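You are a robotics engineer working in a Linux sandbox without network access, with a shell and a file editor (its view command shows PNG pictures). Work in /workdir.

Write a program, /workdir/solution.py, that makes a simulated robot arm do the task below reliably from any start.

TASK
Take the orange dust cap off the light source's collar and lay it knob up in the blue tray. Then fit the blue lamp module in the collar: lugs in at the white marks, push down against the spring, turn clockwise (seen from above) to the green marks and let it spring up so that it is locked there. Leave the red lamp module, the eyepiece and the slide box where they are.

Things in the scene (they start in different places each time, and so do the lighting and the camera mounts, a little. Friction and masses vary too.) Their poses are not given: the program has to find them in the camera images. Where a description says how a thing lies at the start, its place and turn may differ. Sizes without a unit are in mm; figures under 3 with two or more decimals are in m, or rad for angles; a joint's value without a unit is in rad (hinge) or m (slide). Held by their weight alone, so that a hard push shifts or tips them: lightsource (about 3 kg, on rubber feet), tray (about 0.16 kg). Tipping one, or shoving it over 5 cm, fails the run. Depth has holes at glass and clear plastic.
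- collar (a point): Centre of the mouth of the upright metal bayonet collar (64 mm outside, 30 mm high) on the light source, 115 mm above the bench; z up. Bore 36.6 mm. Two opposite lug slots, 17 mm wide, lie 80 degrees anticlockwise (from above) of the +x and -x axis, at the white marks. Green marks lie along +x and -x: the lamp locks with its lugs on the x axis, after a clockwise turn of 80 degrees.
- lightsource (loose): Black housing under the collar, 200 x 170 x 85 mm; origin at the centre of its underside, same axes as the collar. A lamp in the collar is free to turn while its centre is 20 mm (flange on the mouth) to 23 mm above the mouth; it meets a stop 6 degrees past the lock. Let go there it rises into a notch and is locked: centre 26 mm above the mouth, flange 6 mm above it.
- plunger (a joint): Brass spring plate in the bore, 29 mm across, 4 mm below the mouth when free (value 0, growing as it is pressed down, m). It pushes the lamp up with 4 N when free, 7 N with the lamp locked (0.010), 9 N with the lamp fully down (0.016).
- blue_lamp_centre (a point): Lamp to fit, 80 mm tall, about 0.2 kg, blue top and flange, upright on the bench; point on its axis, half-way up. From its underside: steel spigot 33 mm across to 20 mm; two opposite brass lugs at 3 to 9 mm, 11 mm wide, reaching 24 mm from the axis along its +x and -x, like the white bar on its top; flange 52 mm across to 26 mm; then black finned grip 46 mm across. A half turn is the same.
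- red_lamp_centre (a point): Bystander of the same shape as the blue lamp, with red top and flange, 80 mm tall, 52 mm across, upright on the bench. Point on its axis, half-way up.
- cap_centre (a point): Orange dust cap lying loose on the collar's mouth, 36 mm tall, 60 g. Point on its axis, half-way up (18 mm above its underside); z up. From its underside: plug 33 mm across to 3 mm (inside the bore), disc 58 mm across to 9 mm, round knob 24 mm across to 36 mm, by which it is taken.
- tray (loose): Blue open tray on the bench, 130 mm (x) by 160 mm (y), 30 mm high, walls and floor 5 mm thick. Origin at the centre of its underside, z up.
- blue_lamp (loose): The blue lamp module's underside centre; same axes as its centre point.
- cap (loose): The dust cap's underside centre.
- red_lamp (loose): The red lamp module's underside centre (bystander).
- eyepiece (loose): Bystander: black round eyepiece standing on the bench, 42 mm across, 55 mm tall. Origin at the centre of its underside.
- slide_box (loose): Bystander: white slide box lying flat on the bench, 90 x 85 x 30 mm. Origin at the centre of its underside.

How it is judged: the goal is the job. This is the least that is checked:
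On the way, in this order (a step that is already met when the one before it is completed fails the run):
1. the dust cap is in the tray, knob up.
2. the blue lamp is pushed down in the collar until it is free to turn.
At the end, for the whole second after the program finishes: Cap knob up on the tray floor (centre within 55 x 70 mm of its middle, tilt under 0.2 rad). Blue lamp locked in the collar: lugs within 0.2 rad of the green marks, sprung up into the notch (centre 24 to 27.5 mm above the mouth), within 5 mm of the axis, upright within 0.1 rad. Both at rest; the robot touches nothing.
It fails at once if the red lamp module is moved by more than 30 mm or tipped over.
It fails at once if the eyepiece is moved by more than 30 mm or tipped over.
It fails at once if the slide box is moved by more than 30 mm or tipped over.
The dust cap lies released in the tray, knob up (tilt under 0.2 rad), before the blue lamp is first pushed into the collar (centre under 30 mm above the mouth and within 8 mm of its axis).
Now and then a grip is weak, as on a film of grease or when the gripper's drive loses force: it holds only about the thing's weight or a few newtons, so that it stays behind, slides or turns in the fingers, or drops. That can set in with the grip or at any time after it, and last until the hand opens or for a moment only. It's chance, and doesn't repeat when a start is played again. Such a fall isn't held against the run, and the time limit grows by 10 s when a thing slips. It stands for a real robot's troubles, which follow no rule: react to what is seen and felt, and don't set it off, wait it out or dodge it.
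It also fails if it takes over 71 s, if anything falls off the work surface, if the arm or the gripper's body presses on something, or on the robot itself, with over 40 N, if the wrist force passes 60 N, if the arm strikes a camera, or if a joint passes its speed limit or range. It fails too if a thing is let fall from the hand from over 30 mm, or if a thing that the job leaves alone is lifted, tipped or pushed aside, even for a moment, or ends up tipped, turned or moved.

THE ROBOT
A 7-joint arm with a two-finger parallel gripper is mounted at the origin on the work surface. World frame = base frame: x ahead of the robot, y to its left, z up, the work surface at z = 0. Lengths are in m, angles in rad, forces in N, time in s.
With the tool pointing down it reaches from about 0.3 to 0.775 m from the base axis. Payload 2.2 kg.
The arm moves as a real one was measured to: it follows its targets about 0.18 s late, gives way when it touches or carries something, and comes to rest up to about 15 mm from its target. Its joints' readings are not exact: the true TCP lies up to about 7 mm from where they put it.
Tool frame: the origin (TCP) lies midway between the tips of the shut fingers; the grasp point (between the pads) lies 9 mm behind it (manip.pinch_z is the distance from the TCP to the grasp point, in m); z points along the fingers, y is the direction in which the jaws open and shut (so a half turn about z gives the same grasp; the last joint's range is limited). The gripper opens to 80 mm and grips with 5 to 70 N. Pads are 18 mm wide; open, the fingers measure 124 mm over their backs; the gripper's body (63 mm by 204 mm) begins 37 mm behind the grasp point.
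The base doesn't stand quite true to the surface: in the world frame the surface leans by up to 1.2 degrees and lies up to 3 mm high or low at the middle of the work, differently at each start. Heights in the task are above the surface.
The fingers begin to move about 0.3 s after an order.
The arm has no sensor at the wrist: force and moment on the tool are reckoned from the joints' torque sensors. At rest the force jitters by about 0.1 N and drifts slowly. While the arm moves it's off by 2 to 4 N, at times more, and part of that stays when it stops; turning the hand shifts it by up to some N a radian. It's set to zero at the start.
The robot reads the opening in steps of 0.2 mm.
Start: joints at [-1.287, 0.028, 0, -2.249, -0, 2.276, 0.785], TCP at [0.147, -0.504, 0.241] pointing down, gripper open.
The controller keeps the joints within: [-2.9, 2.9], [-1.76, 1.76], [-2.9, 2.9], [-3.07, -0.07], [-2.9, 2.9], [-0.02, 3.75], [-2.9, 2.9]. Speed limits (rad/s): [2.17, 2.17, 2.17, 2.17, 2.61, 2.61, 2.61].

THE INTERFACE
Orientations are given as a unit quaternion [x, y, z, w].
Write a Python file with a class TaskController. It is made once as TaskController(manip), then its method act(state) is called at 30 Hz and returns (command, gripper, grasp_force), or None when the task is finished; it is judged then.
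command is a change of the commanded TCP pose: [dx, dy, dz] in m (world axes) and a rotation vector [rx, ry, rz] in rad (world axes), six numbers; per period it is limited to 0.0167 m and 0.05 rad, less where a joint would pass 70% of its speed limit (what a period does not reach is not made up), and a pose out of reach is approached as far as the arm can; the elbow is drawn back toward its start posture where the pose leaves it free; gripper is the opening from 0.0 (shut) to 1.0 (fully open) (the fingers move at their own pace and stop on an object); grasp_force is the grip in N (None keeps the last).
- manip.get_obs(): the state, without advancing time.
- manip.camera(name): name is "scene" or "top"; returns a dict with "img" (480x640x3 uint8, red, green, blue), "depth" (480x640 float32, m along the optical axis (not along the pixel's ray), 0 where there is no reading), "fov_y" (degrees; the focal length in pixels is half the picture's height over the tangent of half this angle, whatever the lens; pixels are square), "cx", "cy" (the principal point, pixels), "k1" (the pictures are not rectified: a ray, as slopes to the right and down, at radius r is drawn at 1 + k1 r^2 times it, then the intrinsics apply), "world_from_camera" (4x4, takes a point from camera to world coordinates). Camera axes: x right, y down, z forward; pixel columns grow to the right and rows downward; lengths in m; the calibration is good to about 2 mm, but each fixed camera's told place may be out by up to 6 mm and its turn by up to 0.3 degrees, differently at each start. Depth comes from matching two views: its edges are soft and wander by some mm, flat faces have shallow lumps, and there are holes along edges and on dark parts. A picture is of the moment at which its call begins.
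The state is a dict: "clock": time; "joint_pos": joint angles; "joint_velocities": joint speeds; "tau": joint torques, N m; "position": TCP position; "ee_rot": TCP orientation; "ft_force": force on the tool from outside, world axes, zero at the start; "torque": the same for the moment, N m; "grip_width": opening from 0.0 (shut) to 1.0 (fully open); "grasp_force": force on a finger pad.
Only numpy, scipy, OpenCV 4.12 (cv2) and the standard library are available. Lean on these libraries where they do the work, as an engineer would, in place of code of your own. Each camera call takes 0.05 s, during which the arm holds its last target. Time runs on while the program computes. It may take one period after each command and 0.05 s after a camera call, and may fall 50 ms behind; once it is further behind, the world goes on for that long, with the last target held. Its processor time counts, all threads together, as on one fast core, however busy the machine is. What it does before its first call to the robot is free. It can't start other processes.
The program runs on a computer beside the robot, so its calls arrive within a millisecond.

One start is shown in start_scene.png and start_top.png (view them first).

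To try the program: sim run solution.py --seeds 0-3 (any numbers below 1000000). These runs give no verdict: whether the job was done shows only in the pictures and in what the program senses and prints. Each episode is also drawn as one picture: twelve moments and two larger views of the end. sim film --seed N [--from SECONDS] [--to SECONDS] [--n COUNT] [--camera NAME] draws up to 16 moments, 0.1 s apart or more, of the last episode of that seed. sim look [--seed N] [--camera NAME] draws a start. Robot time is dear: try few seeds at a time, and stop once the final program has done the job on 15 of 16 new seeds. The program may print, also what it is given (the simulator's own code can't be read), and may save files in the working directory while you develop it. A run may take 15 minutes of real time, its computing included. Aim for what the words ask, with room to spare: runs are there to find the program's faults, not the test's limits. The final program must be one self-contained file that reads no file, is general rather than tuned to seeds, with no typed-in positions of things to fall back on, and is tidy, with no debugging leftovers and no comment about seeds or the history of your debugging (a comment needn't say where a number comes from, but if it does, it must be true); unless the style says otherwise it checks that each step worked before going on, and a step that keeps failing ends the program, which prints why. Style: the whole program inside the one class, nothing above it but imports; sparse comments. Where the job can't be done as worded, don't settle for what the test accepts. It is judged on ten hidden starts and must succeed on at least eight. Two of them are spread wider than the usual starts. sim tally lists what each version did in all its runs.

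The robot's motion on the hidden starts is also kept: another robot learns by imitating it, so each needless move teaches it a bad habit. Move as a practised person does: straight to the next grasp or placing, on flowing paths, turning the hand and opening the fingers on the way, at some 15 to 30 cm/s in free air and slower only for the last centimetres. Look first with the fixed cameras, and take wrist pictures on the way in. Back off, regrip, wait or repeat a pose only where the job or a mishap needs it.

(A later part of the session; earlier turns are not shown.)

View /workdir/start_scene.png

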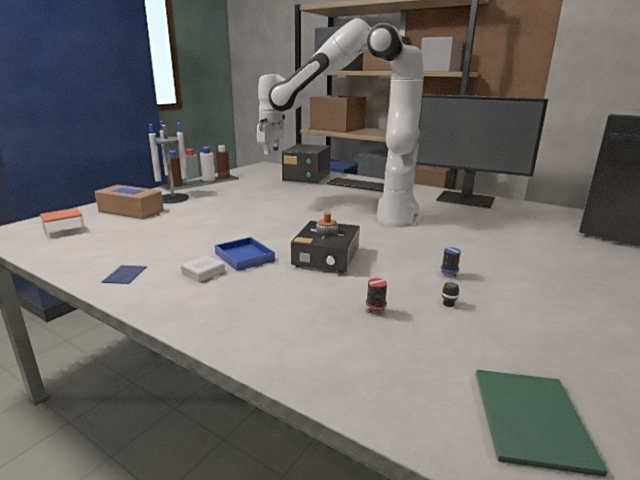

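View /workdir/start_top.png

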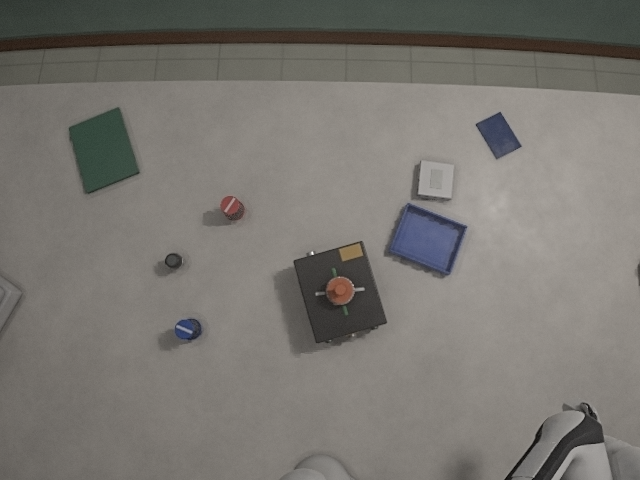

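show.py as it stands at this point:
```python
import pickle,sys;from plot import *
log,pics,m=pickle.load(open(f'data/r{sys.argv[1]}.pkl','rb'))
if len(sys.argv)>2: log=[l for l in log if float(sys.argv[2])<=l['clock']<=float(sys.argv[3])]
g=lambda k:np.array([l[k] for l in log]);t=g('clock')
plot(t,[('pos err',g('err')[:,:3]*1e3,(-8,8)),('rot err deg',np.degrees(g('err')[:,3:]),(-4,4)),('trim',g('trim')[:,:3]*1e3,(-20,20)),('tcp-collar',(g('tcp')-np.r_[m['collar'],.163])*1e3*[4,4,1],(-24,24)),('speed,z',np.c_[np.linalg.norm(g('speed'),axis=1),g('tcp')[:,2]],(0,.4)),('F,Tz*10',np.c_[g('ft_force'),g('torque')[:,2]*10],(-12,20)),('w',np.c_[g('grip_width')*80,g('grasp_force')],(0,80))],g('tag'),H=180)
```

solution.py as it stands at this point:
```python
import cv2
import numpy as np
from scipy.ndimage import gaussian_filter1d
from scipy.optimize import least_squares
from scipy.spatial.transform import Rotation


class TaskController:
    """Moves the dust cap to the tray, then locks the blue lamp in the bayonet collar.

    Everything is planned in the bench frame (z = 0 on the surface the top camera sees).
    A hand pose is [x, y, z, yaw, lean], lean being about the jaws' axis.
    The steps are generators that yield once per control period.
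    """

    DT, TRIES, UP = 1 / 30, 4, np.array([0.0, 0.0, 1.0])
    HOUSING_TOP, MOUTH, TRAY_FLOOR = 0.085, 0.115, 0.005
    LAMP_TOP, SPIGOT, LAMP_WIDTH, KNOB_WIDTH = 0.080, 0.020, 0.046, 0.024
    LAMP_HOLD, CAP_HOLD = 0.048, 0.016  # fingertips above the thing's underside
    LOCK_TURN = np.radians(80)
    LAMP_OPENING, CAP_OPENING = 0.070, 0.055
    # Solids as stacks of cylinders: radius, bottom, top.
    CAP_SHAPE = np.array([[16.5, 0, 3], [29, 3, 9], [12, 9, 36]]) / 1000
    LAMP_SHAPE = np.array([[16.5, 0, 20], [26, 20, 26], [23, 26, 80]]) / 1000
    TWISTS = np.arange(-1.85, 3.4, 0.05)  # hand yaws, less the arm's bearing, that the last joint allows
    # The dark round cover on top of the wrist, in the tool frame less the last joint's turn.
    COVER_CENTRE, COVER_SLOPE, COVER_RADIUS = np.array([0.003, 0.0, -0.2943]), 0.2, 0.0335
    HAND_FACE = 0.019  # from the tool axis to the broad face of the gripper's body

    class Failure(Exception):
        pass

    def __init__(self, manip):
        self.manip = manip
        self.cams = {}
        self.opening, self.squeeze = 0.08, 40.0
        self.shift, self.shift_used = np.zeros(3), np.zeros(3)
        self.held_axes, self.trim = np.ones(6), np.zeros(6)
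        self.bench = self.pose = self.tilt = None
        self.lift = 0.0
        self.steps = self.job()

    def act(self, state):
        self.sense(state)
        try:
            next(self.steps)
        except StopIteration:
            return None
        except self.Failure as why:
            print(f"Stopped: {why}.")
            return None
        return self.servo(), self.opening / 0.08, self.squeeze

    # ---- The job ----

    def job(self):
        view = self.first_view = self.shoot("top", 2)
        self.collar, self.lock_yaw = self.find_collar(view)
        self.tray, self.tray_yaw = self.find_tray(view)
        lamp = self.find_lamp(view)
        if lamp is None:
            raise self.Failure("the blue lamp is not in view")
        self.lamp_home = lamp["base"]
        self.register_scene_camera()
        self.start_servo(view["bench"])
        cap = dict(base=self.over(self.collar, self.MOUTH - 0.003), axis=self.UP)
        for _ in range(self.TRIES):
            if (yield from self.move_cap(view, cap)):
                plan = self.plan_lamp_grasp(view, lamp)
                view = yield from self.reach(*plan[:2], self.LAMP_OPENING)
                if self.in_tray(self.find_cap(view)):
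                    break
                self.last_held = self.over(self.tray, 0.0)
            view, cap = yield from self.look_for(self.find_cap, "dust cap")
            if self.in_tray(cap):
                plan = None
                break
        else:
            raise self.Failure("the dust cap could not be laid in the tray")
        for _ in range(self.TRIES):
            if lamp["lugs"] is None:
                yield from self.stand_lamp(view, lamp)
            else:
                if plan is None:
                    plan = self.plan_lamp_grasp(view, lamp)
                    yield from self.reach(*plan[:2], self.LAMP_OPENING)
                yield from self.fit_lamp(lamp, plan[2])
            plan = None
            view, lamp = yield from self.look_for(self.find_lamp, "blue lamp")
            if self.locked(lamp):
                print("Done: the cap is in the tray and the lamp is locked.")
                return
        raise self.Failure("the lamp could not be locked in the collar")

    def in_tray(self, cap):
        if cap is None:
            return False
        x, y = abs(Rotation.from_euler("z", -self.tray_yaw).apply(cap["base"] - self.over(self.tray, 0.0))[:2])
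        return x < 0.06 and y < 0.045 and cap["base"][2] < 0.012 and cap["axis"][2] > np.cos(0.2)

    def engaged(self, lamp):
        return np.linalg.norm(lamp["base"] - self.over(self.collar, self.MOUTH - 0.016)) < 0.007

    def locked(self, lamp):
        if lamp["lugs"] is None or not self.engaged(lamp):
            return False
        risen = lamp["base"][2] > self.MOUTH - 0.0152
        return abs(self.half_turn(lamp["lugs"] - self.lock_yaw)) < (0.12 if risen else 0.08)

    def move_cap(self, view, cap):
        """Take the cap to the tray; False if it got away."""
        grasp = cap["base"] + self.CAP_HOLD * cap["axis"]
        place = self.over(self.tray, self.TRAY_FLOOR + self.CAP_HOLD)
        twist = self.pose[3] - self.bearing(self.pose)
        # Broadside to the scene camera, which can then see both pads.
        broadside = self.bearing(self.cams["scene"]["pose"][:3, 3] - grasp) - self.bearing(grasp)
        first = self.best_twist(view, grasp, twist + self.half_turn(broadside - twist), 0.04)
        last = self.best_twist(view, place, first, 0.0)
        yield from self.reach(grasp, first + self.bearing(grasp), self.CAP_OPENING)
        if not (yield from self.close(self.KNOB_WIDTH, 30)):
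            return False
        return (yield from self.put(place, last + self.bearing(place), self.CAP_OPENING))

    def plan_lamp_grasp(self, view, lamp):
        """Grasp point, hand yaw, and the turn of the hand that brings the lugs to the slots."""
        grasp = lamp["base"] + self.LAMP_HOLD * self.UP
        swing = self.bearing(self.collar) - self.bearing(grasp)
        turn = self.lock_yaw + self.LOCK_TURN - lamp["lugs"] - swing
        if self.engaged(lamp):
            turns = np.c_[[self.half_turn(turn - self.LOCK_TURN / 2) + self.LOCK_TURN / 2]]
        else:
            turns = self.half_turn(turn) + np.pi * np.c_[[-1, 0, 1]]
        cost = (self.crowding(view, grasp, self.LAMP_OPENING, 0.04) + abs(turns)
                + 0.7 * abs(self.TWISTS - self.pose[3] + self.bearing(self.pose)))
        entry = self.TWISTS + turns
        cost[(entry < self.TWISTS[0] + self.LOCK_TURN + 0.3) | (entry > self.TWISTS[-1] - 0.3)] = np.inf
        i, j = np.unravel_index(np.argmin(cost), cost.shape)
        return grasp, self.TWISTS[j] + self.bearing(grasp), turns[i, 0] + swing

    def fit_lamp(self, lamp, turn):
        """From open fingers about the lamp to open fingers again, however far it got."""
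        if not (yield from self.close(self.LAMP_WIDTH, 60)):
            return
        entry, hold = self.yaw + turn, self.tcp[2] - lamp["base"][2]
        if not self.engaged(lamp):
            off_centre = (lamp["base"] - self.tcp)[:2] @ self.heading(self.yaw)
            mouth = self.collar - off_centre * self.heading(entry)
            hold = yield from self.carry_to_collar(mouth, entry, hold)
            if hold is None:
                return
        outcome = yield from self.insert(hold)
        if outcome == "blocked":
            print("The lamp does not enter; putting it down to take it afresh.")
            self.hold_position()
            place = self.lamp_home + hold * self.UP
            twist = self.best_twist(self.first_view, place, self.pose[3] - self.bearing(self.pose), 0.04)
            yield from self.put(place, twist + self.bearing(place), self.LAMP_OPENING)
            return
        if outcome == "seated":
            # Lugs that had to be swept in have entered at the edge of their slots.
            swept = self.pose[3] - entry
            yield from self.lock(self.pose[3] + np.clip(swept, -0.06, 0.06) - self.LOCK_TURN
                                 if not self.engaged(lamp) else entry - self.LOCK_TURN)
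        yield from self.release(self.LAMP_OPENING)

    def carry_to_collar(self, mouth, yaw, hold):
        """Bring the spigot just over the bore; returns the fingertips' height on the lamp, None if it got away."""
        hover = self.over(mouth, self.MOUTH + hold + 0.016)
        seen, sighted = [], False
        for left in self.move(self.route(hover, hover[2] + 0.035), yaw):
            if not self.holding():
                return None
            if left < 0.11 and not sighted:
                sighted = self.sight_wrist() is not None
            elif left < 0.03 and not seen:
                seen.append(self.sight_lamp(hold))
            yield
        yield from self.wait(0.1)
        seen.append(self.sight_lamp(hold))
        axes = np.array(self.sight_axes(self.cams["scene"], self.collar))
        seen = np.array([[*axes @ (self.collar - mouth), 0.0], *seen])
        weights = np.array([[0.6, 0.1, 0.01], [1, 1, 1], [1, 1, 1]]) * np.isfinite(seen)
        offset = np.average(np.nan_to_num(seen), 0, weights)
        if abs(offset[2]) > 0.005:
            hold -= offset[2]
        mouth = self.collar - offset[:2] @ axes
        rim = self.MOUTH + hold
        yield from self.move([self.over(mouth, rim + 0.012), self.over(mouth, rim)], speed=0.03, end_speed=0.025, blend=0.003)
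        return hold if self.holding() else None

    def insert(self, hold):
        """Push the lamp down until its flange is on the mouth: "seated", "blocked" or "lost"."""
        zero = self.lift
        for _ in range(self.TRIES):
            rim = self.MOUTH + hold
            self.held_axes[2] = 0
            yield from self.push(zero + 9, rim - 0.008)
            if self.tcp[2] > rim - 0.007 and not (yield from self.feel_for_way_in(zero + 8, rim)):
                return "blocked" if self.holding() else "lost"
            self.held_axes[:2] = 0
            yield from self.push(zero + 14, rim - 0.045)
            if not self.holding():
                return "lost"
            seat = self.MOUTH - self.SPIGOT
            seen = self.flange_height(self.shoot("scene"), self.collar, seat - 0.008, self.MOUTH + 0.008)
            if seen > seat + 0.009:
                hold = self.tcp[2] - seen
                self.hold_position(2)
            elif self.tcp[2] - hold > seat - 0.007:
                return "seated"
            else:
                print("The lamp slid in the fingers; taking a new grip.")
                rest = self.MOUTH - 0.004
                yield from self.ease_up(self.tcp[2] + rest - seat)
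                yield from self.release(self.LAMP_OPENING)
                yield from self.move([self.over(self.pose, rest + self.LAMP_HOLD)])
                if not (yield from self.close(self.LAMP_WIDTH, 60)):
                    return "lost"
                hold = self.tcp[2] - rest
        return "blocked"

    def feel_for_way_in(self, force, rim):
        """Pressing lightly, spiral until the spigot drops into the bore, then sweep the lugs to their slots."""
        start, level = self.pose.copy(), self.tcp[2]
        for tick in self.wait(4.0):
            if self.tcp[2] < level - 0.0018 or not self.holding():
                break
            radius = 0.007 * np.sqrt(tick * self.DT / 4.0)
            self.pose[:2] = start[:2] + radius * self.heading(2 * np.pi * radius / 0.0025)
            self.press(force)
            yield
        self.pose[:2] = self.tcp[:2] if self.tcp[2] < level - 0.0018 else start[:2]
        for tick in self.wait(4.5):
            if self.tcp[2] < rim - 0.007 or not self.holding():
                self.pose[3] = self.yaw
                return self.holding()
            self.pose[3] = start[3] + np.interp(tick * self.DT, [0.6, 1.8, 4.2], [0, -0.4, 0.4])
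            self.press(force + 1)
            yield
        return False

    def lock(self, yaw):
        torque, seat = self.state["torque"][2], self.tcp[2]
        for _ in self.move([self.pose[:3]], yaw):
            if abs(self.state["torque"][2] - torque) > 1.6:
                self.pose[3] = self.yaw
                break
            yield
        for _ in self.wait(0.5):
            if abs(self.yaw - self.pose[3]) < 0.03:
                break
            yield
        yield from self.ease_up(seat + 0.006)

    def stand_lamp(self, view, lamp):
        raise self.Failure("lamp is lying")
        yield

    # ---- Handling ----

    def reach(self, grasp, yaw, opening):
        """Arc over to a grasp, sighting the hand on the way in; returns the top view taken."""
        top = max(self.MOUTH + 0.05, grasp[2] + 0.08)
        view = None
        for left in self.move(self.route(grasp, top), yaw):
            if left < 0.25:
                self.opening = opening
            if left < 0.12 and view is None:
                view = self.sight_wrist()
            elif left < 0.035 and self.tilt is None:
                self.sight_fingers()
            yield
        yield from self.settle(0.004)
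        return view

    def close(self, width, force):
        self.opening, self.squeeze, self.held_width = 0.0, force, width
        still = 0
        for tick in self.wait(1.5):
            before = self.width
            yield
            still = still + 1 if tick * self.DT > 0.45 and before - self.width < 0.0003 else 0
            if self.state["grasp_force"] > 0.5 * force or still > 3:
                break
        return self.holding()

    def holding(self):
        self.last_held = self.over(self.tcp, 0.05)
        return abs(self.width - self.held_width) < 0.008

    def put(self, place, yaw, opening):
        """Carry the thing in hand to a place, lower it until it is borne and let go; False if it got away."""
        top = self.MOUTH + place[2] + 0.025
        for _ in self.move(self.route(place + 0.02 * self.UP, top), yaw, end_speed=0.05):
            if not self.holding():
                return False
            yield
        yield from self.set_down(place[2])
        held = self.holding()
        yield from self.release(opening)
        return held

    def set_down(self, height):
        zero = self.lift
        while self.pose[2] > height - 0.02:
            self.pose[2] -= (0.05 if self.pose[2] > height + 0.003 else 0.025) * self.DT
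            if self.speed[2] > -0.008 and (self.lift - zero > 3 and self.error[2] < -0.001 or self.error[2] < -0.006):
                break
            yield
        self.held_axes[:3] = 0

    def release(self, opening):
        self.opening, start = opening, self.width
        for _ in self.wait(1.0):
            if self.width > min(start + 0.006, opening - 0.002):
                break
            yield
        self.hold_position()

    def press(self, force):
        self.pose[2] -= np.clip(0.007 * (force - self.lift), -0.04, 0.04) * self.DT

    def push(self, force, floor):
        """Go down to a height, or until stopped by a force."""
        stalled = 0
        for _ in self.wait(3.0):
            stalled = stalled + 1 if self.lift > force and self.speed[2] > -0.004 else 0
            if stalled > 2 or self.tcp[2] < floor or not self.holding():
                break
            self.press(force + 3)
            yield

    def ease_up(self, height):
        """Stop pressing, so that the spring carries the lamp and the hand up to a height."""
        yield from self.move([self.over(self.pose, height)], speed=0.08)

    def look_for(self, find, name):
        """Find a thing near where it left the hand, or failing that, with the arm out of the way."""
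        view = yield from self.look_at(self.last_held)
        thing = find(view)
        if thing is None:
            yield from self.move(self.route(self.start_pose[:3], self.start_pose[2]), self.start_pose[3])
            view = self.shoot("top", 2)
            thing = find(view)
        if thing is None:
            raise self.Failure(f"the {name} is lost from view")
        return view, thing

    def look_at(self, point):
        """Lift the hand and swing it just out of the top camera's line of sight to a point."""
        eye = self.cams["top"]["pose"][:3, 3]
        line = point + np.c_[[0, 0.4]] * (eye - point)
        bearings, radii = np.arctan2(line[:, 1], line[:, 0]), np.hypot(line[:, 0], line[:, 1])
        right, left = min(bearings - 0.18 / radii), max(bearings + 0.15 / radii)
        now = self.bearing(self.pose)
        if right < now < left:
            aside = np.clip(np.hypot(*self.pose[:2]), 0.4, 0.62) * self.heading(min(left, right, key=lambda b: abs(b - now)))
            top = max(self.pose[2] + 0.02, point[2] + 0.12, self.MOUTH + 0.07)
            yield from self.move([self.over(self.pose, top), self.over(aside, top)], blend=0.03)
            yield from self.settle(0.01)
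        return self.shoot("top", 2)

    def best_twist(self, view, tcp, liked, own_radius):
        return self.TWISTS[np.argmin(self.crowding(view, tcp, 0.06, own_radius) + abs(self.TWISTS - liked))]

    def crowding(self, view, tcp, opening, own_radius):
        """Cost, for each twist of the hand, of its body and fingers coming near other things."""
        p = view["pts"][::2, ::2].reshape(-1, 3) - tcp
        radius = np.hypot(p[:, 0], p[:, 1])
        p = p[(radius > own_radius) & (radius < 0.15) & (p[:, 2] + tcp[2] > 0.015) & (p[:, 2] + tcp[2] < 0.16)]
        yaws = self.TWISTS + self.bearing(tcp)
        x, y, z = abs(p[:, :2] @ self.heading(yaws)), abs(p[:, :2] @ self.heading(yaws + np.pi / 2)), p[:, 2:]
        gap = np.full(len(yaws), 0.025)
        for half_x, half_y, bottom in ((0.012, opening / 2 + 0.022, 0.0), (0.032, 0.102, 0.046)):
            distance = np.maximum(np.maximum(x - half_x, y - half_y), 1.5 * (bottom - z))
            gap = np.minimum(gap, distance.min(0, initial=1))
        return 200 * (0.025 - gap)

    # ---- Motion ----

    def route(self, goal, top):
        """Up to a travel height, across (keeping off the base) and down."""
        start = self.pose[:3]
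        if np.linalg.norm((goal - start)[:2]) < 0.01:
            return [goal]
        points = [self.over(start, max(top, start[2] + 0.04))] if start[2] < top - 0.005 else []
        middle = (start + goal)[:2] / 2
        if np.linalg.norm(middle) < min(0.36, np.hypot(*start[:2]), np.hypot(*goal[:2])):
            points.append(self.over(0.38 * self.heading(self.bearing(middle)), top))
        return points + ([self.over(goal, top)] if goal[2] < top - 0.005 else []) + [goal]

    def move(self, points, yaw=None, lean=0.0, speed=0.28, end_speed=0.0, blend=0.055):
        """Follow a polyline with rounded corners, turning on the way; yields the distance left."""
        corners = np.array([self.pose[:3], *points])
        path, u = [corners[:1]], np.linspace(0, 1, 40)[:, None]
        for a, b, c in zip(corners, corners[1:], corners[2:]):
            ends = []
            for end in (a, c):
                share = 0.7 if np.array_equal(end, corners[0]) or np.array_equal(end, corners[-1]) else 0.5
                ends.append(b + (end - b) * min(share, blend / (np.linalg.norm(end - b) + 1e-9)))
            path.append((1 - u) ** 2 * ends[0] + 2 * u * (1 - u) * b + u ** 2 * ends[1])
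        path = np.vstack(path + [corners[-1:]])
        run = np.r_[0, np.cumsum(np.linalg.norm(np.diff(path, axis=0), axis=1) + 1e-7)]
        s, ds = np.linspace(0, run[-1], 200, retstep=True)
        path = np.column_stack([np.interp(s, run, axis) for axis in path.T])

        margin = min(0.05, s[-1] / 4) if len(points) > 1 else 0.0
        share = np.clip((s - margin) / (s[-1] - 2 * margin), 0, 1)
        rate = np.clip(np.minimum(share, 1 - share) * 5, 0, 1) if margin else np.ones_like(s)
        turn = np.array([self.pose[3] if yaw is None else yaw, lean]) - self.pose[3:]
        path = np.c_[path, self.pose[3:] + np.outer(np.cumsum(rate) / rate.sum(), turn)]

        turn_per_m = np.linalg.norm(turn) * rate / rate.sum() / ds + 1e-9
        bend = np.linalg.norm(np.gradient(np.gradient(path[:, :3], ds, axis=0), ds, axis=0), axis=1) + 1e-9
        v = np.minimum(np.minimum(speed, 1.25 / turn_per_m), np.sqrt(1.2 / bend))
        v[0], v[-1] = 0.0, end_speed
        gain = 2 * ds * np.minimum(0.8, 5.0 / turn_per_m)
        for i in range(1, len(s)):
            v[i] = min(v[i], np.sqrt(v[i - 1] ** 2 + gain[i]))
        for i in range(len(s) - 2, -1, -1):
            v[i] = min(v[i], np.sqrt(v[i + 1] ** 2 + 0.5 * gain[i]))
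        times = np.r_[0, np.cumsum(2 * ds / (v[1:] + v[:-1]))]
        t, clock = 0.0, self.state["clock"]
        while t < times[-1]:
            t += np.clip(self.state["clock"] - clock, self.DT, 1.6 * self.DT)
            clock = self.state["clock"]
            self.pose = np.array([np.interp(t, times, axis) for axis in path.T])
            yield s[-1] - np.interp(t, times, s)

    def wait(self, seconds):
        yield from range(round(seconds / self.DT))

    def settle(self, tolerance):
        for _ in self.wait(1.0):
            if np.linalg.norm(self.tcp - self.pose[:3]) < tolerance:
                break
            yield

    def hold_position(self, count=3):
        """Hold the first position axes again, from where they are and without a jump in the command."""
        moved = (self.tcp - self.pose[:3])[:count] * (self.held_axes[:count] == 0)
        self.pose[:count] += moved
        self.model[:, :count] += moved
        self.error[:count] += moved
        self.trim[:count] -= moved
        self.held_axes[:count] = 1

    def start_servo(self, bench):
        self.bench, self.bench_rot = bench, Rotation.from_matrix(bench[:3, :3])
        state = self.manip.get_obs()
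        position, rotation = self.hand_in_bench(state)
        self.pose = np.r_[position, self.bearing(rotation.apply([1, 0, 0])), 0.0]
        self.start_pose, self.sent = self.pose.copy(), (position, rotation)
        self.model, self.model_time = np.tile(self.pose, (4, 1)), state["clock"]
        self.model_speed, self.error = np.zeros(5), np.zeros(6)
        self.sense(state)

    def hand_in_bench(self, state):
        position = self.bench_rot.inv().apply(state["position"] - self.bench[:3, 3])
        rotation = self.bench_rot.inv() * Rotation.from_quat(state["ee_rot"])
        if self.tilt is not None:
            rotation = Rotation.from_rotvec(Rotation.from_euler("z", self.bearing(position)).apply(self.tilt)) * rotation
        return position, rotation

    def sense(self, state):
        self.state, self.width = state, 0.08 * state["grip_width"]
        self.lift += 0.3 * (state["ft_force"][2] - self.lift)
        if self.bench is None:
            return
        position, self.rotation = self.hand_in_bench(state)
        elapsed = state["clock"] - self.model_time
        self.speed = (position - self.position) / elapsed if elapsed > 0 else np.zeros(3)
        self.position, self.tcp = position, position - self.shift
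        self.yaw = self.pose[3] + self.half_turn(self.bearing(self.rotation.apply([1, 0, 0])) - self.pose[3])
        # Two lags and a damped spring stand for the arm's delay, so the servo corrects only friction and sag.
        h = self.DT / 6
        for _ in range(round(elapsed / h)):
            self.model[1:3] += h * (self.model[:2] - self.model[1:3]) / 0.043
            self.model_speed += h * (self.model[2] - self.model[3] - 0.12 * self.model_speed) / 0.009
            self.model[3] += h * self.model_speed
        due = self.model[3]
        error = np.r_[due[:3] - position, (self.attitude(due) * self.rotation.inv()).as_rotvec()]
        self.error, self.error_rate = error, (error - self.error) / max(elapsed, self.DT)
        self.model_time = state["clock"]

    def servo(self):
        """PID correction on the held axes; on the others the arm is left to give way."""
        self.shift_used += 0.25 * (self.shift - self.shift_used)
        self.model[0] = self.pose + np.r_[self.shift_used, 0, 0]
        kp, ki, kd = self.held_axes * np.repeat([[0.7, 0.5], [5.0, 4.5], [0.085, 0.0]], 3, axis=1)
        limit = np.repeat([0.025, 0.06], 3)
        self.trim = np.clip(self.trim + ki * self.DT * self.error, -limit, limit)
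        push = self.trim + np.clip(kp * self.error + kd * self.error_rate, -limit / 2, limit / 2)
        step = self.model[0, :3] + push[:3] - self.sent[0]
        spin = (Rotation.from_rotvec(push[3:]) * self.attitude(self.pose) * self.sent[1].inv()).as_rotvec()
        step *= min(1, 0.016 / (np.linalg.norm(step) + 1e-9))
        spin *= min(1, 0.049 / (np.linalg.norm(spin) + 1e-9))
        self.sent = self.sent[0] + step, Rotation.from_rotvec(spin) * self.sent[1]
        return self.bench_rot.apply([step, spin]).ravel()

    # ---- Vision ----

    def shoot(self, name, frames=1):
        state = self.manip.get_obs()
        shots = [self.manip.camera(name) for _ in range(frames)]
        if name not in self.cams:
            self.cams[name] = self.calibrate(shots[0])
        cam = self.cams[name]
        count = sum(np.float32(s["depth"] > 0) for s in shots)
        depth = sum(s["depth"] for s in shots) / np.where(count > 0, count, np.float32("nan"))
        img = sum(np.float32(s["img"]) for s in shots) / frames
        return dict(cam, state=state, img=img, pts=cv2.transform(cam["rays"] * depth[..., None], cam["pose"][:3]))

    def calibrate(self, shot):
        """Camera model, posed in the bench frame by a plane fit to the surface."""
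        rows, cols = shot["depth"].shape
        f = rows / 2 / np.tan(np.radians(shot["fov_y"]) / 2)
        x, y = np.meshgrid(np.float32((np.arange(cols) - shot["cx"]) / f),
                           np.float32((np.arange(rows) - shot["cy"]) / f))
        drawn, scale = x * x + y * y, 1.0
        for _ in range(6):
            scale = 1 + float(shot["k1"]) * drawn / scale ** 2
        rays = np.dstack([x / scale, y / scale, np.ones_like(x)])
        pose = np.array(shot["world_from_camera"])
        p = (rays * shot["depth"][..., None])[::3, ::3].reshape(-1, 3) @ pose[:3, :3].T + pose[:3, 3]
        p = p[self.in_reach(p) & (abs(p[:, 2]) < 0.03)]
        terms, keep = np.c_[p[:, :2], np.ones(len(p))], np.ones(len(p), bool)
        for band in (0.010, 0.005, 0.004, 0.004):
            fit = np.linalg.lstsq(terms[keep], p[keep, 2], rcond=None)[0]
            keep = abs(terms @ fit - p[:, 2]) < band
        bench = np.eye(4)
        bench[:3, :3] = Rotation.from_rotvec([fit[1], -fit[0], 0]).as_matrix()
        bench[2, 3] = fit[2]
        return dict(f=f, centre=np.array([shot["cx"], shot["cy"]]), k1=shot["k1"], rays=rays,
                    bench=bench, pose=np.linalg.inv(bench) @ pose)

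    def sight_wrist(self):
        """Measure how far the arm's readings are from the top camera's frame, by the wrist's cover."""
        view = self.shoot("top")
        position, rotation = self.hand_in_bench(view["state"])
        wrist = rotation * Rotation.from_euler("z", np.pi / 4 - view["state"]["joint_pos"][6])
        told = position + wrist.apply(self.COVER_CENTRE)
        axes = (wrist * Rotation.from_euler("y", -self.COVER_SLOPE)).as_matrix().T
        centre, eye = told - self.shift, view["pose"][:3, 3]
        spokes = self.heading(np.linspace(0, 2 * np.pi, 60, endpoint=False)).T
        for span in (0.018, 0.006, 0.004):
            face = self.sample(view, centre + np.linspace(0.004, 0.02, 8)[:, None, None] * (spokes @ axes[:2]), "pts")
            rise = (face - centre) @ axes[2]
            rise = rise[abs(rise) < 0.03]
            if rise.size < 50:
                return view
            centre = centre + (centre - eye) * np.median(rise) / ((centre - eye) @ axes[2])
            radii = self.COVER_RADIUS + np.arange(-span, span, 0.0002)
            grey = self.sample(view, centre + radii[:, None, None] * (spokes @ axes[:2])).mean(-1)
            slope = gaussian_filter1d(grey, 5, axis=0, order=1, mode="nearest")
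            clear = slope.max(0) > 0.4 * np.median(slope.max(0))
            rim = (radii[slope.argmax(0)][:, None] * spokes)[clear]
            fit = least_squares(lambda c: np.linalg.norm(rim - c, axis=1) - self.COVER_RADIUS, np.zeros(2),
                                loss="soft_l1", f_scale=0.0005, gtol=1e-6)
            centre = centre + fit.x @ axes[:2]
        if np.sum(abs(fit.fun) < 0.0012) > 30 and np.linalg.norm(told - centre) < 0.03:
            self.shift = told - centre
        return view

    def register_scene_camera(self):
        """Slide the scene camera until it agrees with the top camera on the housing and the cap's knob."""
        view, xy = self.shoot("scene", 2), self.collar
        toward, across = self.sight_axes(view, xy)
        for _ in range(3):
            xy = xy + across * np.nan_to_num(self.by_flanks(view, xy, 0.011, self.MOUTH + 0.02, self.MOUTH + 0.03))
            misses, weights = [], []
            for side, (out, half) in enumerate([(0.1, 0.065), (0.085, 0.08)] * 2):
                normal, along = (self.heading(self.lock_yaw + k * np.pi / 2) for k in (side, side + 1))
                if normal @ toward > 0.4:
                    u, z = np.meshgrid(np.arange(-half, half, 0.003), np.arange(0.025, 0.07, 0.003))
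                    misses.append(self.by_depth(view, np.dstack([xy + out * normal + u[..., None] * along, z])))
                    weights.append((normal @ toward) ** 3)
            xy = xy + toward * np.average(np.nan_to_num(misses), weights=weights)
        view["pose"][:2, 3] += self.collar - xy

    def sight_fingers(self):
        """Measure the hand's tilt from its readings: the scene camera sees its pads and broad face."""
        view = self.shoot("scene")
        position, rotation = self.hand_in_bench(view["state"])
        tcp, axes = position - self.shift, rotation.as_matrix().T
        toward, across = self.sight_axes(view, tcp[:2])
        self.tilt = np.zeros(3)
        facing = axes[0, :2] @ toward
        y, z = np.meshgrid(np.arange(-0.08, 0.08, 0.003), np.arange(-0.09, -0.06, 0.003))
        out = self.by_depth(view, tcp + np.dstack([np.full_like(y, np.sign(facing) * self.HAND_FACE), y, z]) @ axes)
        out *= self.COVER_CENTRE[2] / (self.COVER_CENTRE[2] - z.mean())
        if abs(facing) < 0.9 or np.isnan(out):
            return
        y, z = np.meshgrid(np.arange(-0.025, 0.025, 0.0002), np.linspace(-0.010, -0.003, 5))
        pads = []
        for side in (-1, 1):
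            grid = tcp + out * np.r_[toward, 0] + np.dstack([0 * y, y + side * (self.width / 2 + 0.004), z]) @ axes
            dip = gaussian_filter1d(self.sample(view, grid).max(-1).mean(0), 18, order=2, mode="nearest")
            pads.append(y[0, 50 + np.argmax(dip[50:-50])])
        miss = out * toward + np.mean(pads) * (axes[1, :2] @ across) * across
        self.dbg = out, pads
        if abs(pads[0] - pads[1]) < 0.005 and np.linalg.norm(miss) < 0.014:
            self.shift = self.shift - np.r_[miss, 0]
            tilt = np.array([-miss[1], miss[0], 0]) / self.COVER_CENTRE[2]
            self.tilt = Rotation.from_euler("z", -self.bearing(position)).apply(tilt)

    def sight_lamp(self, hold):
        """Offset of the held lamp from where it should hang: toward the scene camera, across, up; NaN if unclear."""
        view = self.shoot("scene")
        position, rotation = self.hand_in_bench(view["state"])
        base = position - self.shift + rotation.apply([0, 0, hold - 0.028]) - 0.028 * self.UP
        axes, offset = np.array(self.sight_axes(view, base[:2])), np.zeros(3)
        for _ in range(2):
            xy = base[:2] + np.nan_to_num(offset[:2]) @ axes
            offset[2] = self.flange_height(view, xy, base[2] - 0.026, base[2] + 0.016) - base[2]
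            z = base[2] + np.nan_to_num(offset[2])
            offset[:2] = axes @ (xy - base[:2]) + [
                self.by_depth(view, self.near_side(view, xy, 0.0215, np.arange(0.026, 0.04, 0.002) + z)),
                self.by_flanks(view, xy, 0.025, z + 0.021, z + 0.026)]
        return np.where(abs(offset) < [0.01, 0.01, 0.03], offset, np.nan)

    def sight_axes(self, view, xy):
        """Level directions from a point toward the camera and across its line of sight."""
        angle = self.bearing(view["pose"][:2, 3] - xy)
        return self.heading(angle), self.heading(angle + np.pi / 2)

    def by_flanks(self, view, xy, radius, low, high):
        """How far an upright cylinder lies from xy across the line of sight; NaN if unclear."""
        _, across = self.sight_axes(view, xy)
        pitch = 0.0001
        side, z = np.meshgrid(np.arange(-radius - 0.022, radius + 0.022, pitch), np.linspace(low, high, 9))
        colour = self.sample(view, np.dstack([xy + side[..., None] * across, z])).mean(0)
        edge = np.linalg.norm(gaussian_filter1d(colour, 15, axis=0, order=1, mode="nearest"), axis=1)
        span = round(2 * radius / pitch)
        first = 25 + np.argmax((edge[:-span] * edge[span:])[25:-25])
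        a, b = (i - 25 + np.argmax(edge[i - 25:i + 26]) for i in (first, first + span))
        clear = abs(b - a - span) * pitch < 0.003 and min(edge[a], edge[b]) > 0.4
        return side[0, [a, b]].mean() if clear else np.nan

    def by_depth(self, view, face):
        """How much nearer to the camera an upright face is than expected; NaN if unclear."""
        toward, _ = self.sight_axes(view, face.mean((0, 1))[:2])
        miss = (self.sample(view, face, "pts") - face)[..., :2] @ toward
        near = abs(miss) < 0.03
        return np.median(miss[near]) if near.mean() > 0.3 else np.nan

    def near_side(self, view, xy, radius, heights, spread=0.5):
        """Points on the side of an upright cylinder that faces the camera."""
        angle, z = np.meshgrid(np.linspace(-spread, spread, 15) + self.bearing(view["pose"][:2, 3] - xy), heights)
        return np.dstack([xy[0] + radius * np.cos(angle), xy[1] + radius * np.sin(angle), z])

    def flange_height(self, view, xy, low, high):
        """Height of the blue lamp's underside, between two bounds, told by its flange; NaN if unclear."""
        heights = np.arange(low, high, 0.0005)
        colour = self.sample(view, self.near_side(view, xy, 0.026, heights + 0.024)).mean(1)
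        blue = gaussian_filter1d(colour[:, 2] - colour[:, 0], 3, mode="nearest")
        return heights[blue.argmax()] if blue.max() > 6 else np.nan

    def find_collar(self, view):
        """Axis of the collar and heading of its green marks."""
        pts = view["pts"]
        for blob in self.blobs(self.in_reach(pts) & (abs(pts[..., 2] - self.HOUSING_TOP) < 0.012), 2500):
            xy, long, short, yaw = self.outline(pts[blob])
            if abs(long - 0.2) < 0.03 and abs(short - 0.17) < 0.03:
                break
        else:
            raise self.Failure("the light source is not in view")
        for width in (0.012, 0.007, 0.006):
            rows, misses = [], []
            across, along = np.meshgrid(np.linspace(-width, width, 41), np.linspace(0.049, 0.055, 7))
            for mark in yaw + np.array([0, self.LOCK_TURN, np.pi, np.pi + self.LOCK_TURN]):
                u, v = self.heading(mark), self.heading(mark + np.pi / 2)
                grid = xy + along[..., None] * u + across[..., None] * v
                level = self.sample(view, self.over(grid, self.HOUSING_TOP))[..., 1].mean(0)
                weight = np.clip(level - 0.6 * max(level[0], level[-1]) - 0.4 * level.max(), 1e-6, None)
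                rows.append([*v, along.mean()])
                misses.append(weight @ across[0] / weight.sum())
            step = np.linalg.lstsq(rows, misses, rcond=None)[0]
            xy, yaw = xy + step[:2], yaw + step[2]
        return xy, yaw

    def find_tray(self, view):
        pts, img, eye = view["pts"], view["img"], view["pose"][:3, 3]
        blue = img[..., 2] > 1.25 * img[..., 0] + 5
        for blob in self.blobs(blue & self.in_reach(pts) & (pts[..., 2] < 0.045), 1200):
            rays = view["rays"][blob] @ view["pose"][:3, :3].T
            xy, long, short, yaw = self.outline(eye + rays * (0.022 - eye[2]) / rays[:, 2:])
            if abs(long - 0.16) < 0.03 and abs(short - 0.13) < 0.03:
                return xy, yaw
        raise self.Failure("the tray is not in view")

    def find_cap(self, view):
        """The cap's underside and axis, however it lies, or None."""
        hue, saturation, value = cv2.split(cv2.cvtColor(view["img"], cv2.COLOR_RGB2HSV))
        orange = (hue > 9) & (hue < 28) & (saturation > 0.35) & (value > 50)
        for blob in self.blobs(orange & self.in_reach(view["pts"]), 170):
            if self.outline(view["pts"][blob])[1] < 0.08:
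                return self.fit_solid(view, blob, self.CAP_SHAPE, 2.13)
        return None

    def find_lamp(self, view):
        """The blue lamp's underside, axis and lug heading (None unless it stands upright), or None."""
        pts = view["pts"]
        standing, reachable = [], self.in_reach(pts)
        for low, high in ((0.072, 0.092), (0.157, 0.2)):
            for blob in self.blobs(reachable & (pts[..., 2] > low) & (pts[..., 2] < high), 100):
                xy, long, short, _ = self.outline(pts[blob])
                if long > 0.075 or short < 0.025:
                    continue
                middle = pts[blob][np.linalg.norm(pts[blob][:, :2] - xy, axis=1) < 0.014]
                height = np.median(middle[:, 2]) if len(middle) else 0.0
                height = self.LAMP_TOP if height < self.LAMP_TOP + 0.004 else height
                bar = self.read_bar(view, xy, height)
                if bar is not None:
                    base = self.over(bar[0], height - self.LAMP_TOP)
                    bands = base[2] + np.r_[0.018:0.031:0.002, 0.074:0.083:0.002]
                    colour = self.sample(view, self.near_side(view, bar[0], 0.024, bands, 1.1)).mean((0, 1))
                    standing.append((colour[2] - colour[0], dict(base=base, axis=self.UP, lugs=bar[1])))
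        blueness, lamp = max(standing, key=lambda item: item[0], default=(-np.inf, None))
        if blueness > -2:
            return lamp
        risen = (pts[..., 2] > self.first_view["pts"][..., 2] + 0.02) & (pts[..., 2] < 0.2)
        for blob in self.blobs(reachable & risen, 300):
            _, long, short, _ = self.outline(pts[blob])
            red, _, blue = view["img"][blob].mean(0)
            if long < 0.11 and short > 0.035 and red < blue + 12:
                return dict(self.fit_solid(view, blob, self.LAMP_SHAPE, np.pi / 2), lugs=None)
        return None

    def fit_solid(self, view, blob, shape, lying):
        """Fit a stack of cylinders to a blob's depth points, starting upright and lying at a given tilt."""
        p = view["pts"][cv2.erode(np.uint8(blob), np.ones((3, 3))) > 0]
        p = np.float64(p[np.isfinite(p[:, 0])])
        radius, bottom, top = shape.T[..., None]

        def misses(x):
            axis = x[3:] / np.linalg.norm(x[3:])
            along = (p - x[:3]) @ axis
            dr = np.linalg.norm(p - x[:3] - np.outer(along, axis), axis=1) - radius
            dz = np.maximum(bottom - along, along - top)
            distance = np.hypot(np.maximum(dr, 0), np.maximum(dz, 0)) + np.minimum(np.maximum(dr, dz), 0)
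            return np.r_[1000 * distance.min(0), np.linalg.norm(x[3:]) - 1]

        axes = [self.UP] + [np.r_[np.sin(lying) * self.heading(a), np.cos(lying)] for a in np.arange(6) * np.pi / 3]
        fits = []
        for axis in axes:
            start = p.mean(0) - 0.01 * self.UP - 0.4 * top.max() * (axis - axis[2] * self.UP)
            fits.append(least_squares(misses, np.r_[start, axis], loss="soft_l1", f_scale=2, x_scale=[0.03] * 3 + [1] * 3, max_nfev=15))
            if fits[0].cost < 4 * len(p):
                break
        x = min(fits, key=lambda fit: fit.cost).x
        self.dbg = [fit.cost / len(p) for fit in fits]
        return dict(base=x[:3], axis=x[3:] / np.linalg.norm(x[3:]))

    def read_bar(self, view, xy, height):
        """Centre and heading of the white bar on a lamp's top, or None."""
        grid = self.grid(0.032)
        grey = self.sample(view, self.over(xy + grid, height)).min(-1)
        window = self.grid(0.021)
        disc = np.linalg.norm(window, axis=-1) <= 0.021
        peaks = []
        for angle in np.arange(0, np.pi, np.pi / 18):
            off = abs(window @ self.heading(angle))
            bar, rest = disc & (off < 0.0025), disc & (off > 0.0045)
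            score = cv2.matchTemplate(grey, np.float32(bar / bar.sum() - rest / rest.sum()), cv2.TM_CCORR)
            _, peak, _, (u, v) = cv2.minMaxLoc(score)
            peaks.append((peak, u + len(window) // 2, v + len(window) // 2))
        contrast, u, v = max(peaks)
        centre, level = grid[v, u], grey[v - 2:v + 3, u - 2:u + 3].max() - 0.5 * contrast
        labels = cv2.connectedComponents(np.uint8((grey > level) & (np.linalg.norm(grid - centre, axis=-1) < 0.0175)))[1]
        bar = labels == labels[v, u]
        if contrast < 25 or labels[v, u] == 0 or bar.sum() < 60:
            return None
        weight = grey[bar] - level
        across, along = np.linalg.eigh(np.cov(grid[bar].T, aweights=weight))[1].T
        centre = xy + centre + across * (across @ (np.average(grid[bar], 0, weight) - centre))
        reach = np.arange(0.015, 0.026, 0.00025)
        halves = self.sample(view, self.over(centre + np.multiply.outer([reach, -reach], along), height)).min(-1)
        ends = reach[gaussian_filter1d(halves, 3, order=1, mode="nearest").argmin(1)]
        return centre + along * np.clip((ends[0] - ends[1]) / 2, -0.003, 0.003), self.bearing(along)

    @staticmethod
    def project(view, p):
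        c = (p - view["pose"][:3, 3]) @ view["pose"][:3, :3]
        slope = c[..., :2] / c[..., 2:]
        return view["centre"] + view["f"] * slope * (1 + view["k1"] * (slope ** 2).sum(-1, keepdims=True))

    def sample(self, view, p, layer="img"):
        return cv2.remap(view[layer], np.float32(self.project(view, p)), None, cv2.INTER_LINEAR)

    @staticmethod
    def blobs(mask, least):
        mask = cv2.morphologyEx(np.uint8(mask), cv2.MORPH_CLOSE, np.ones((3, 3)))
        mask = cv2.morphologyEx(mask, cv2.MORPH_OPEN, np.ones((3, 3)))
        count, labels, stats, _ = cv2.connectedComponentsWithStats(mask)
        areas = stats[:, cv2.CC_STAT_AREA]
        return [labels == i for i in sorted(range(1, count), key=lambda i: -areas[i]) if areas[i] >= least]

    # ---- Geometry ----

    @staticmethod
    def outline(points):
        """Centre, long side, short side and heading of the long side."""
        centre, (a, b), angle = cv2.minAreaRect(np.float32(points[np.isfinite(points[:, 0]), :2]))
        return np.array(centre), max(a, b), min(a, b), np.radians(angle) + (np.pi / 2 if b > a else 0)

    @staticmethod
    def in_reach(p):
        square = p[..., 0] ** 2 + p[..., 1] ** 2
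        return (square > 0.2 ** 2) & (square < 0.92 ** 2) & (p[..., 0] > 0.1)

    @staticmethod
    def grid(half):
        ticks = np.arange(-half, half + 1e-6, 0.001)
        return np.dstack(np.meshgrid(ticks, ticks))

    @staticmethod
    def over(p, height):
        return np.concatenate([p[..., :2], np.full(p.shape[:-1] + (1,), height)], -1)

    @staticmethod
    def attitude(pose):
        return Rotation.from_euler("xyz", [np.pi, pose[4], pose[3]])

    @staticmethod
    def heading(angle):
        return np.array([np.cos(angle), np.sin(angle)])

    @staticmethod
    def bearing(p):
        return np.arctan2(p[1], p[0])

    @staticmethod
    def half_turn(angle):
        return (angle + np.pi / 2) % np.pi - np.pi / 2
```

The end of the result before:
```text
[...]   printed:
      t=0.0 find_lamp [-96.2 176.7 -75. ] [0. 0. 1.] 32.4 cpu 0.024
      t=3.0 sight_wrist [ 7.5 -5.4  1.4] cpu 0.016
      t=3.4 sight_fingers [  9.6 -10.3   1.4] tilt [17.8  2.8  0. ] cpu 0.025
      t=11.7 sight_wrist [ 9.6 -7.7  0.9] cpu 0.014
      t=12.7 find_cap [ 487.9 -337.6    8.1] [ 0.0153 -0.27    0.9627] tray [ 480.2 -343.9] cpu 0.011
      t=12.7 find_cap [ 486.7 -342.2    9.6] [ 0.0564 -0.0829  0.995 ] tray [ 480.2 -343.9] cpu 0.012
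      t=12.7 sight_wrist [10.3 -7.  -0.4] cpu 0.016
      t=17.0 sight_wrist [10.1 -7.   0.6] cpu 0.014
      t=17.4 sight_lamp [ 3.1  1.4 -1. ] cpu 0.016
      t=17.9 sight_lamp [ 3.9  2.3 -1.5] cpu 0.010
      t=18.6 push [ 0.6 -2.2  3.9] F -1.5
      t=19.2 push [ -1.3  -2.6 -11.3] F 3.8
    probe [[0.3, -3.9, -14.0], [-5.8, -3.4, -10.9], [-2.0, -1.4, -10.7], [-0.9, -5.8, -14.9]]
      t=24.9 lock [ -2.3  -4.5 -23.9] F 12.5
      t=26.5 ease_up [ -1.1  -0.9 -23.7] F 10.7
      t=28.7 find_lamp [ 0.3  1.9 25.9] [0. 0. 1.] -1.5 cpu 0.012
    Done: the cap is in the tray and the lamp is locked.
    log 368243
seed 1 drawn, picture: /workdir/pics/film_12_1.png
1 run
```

```bash
cd /workdir; python3 - <<'E'
s=open('solution.py').read()
s=s.replace('''x < 0.06 and y < 0.045 and cap["base"][2] < 0.012 and cap["axis"][2] > np.cos(0.2)''','''x < 0.048 and y < 0.033 and cap["base"][2] < 0.015 and cap["axis"][2] > 0.8''')
s=s.replace('''    def in_tray(self, cap):
''','''    def in_tray(self, cap):
        """Knob up with the whole disc between the walls, where it can only lie flat."""
''').replace("[[0.6, 0.1, 0.01]","[[0.3, 0.1, 0.01]")
open('solution.py','w').write(s)
E
python3 show.py 368243
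```

View /workdir/pics/p.png

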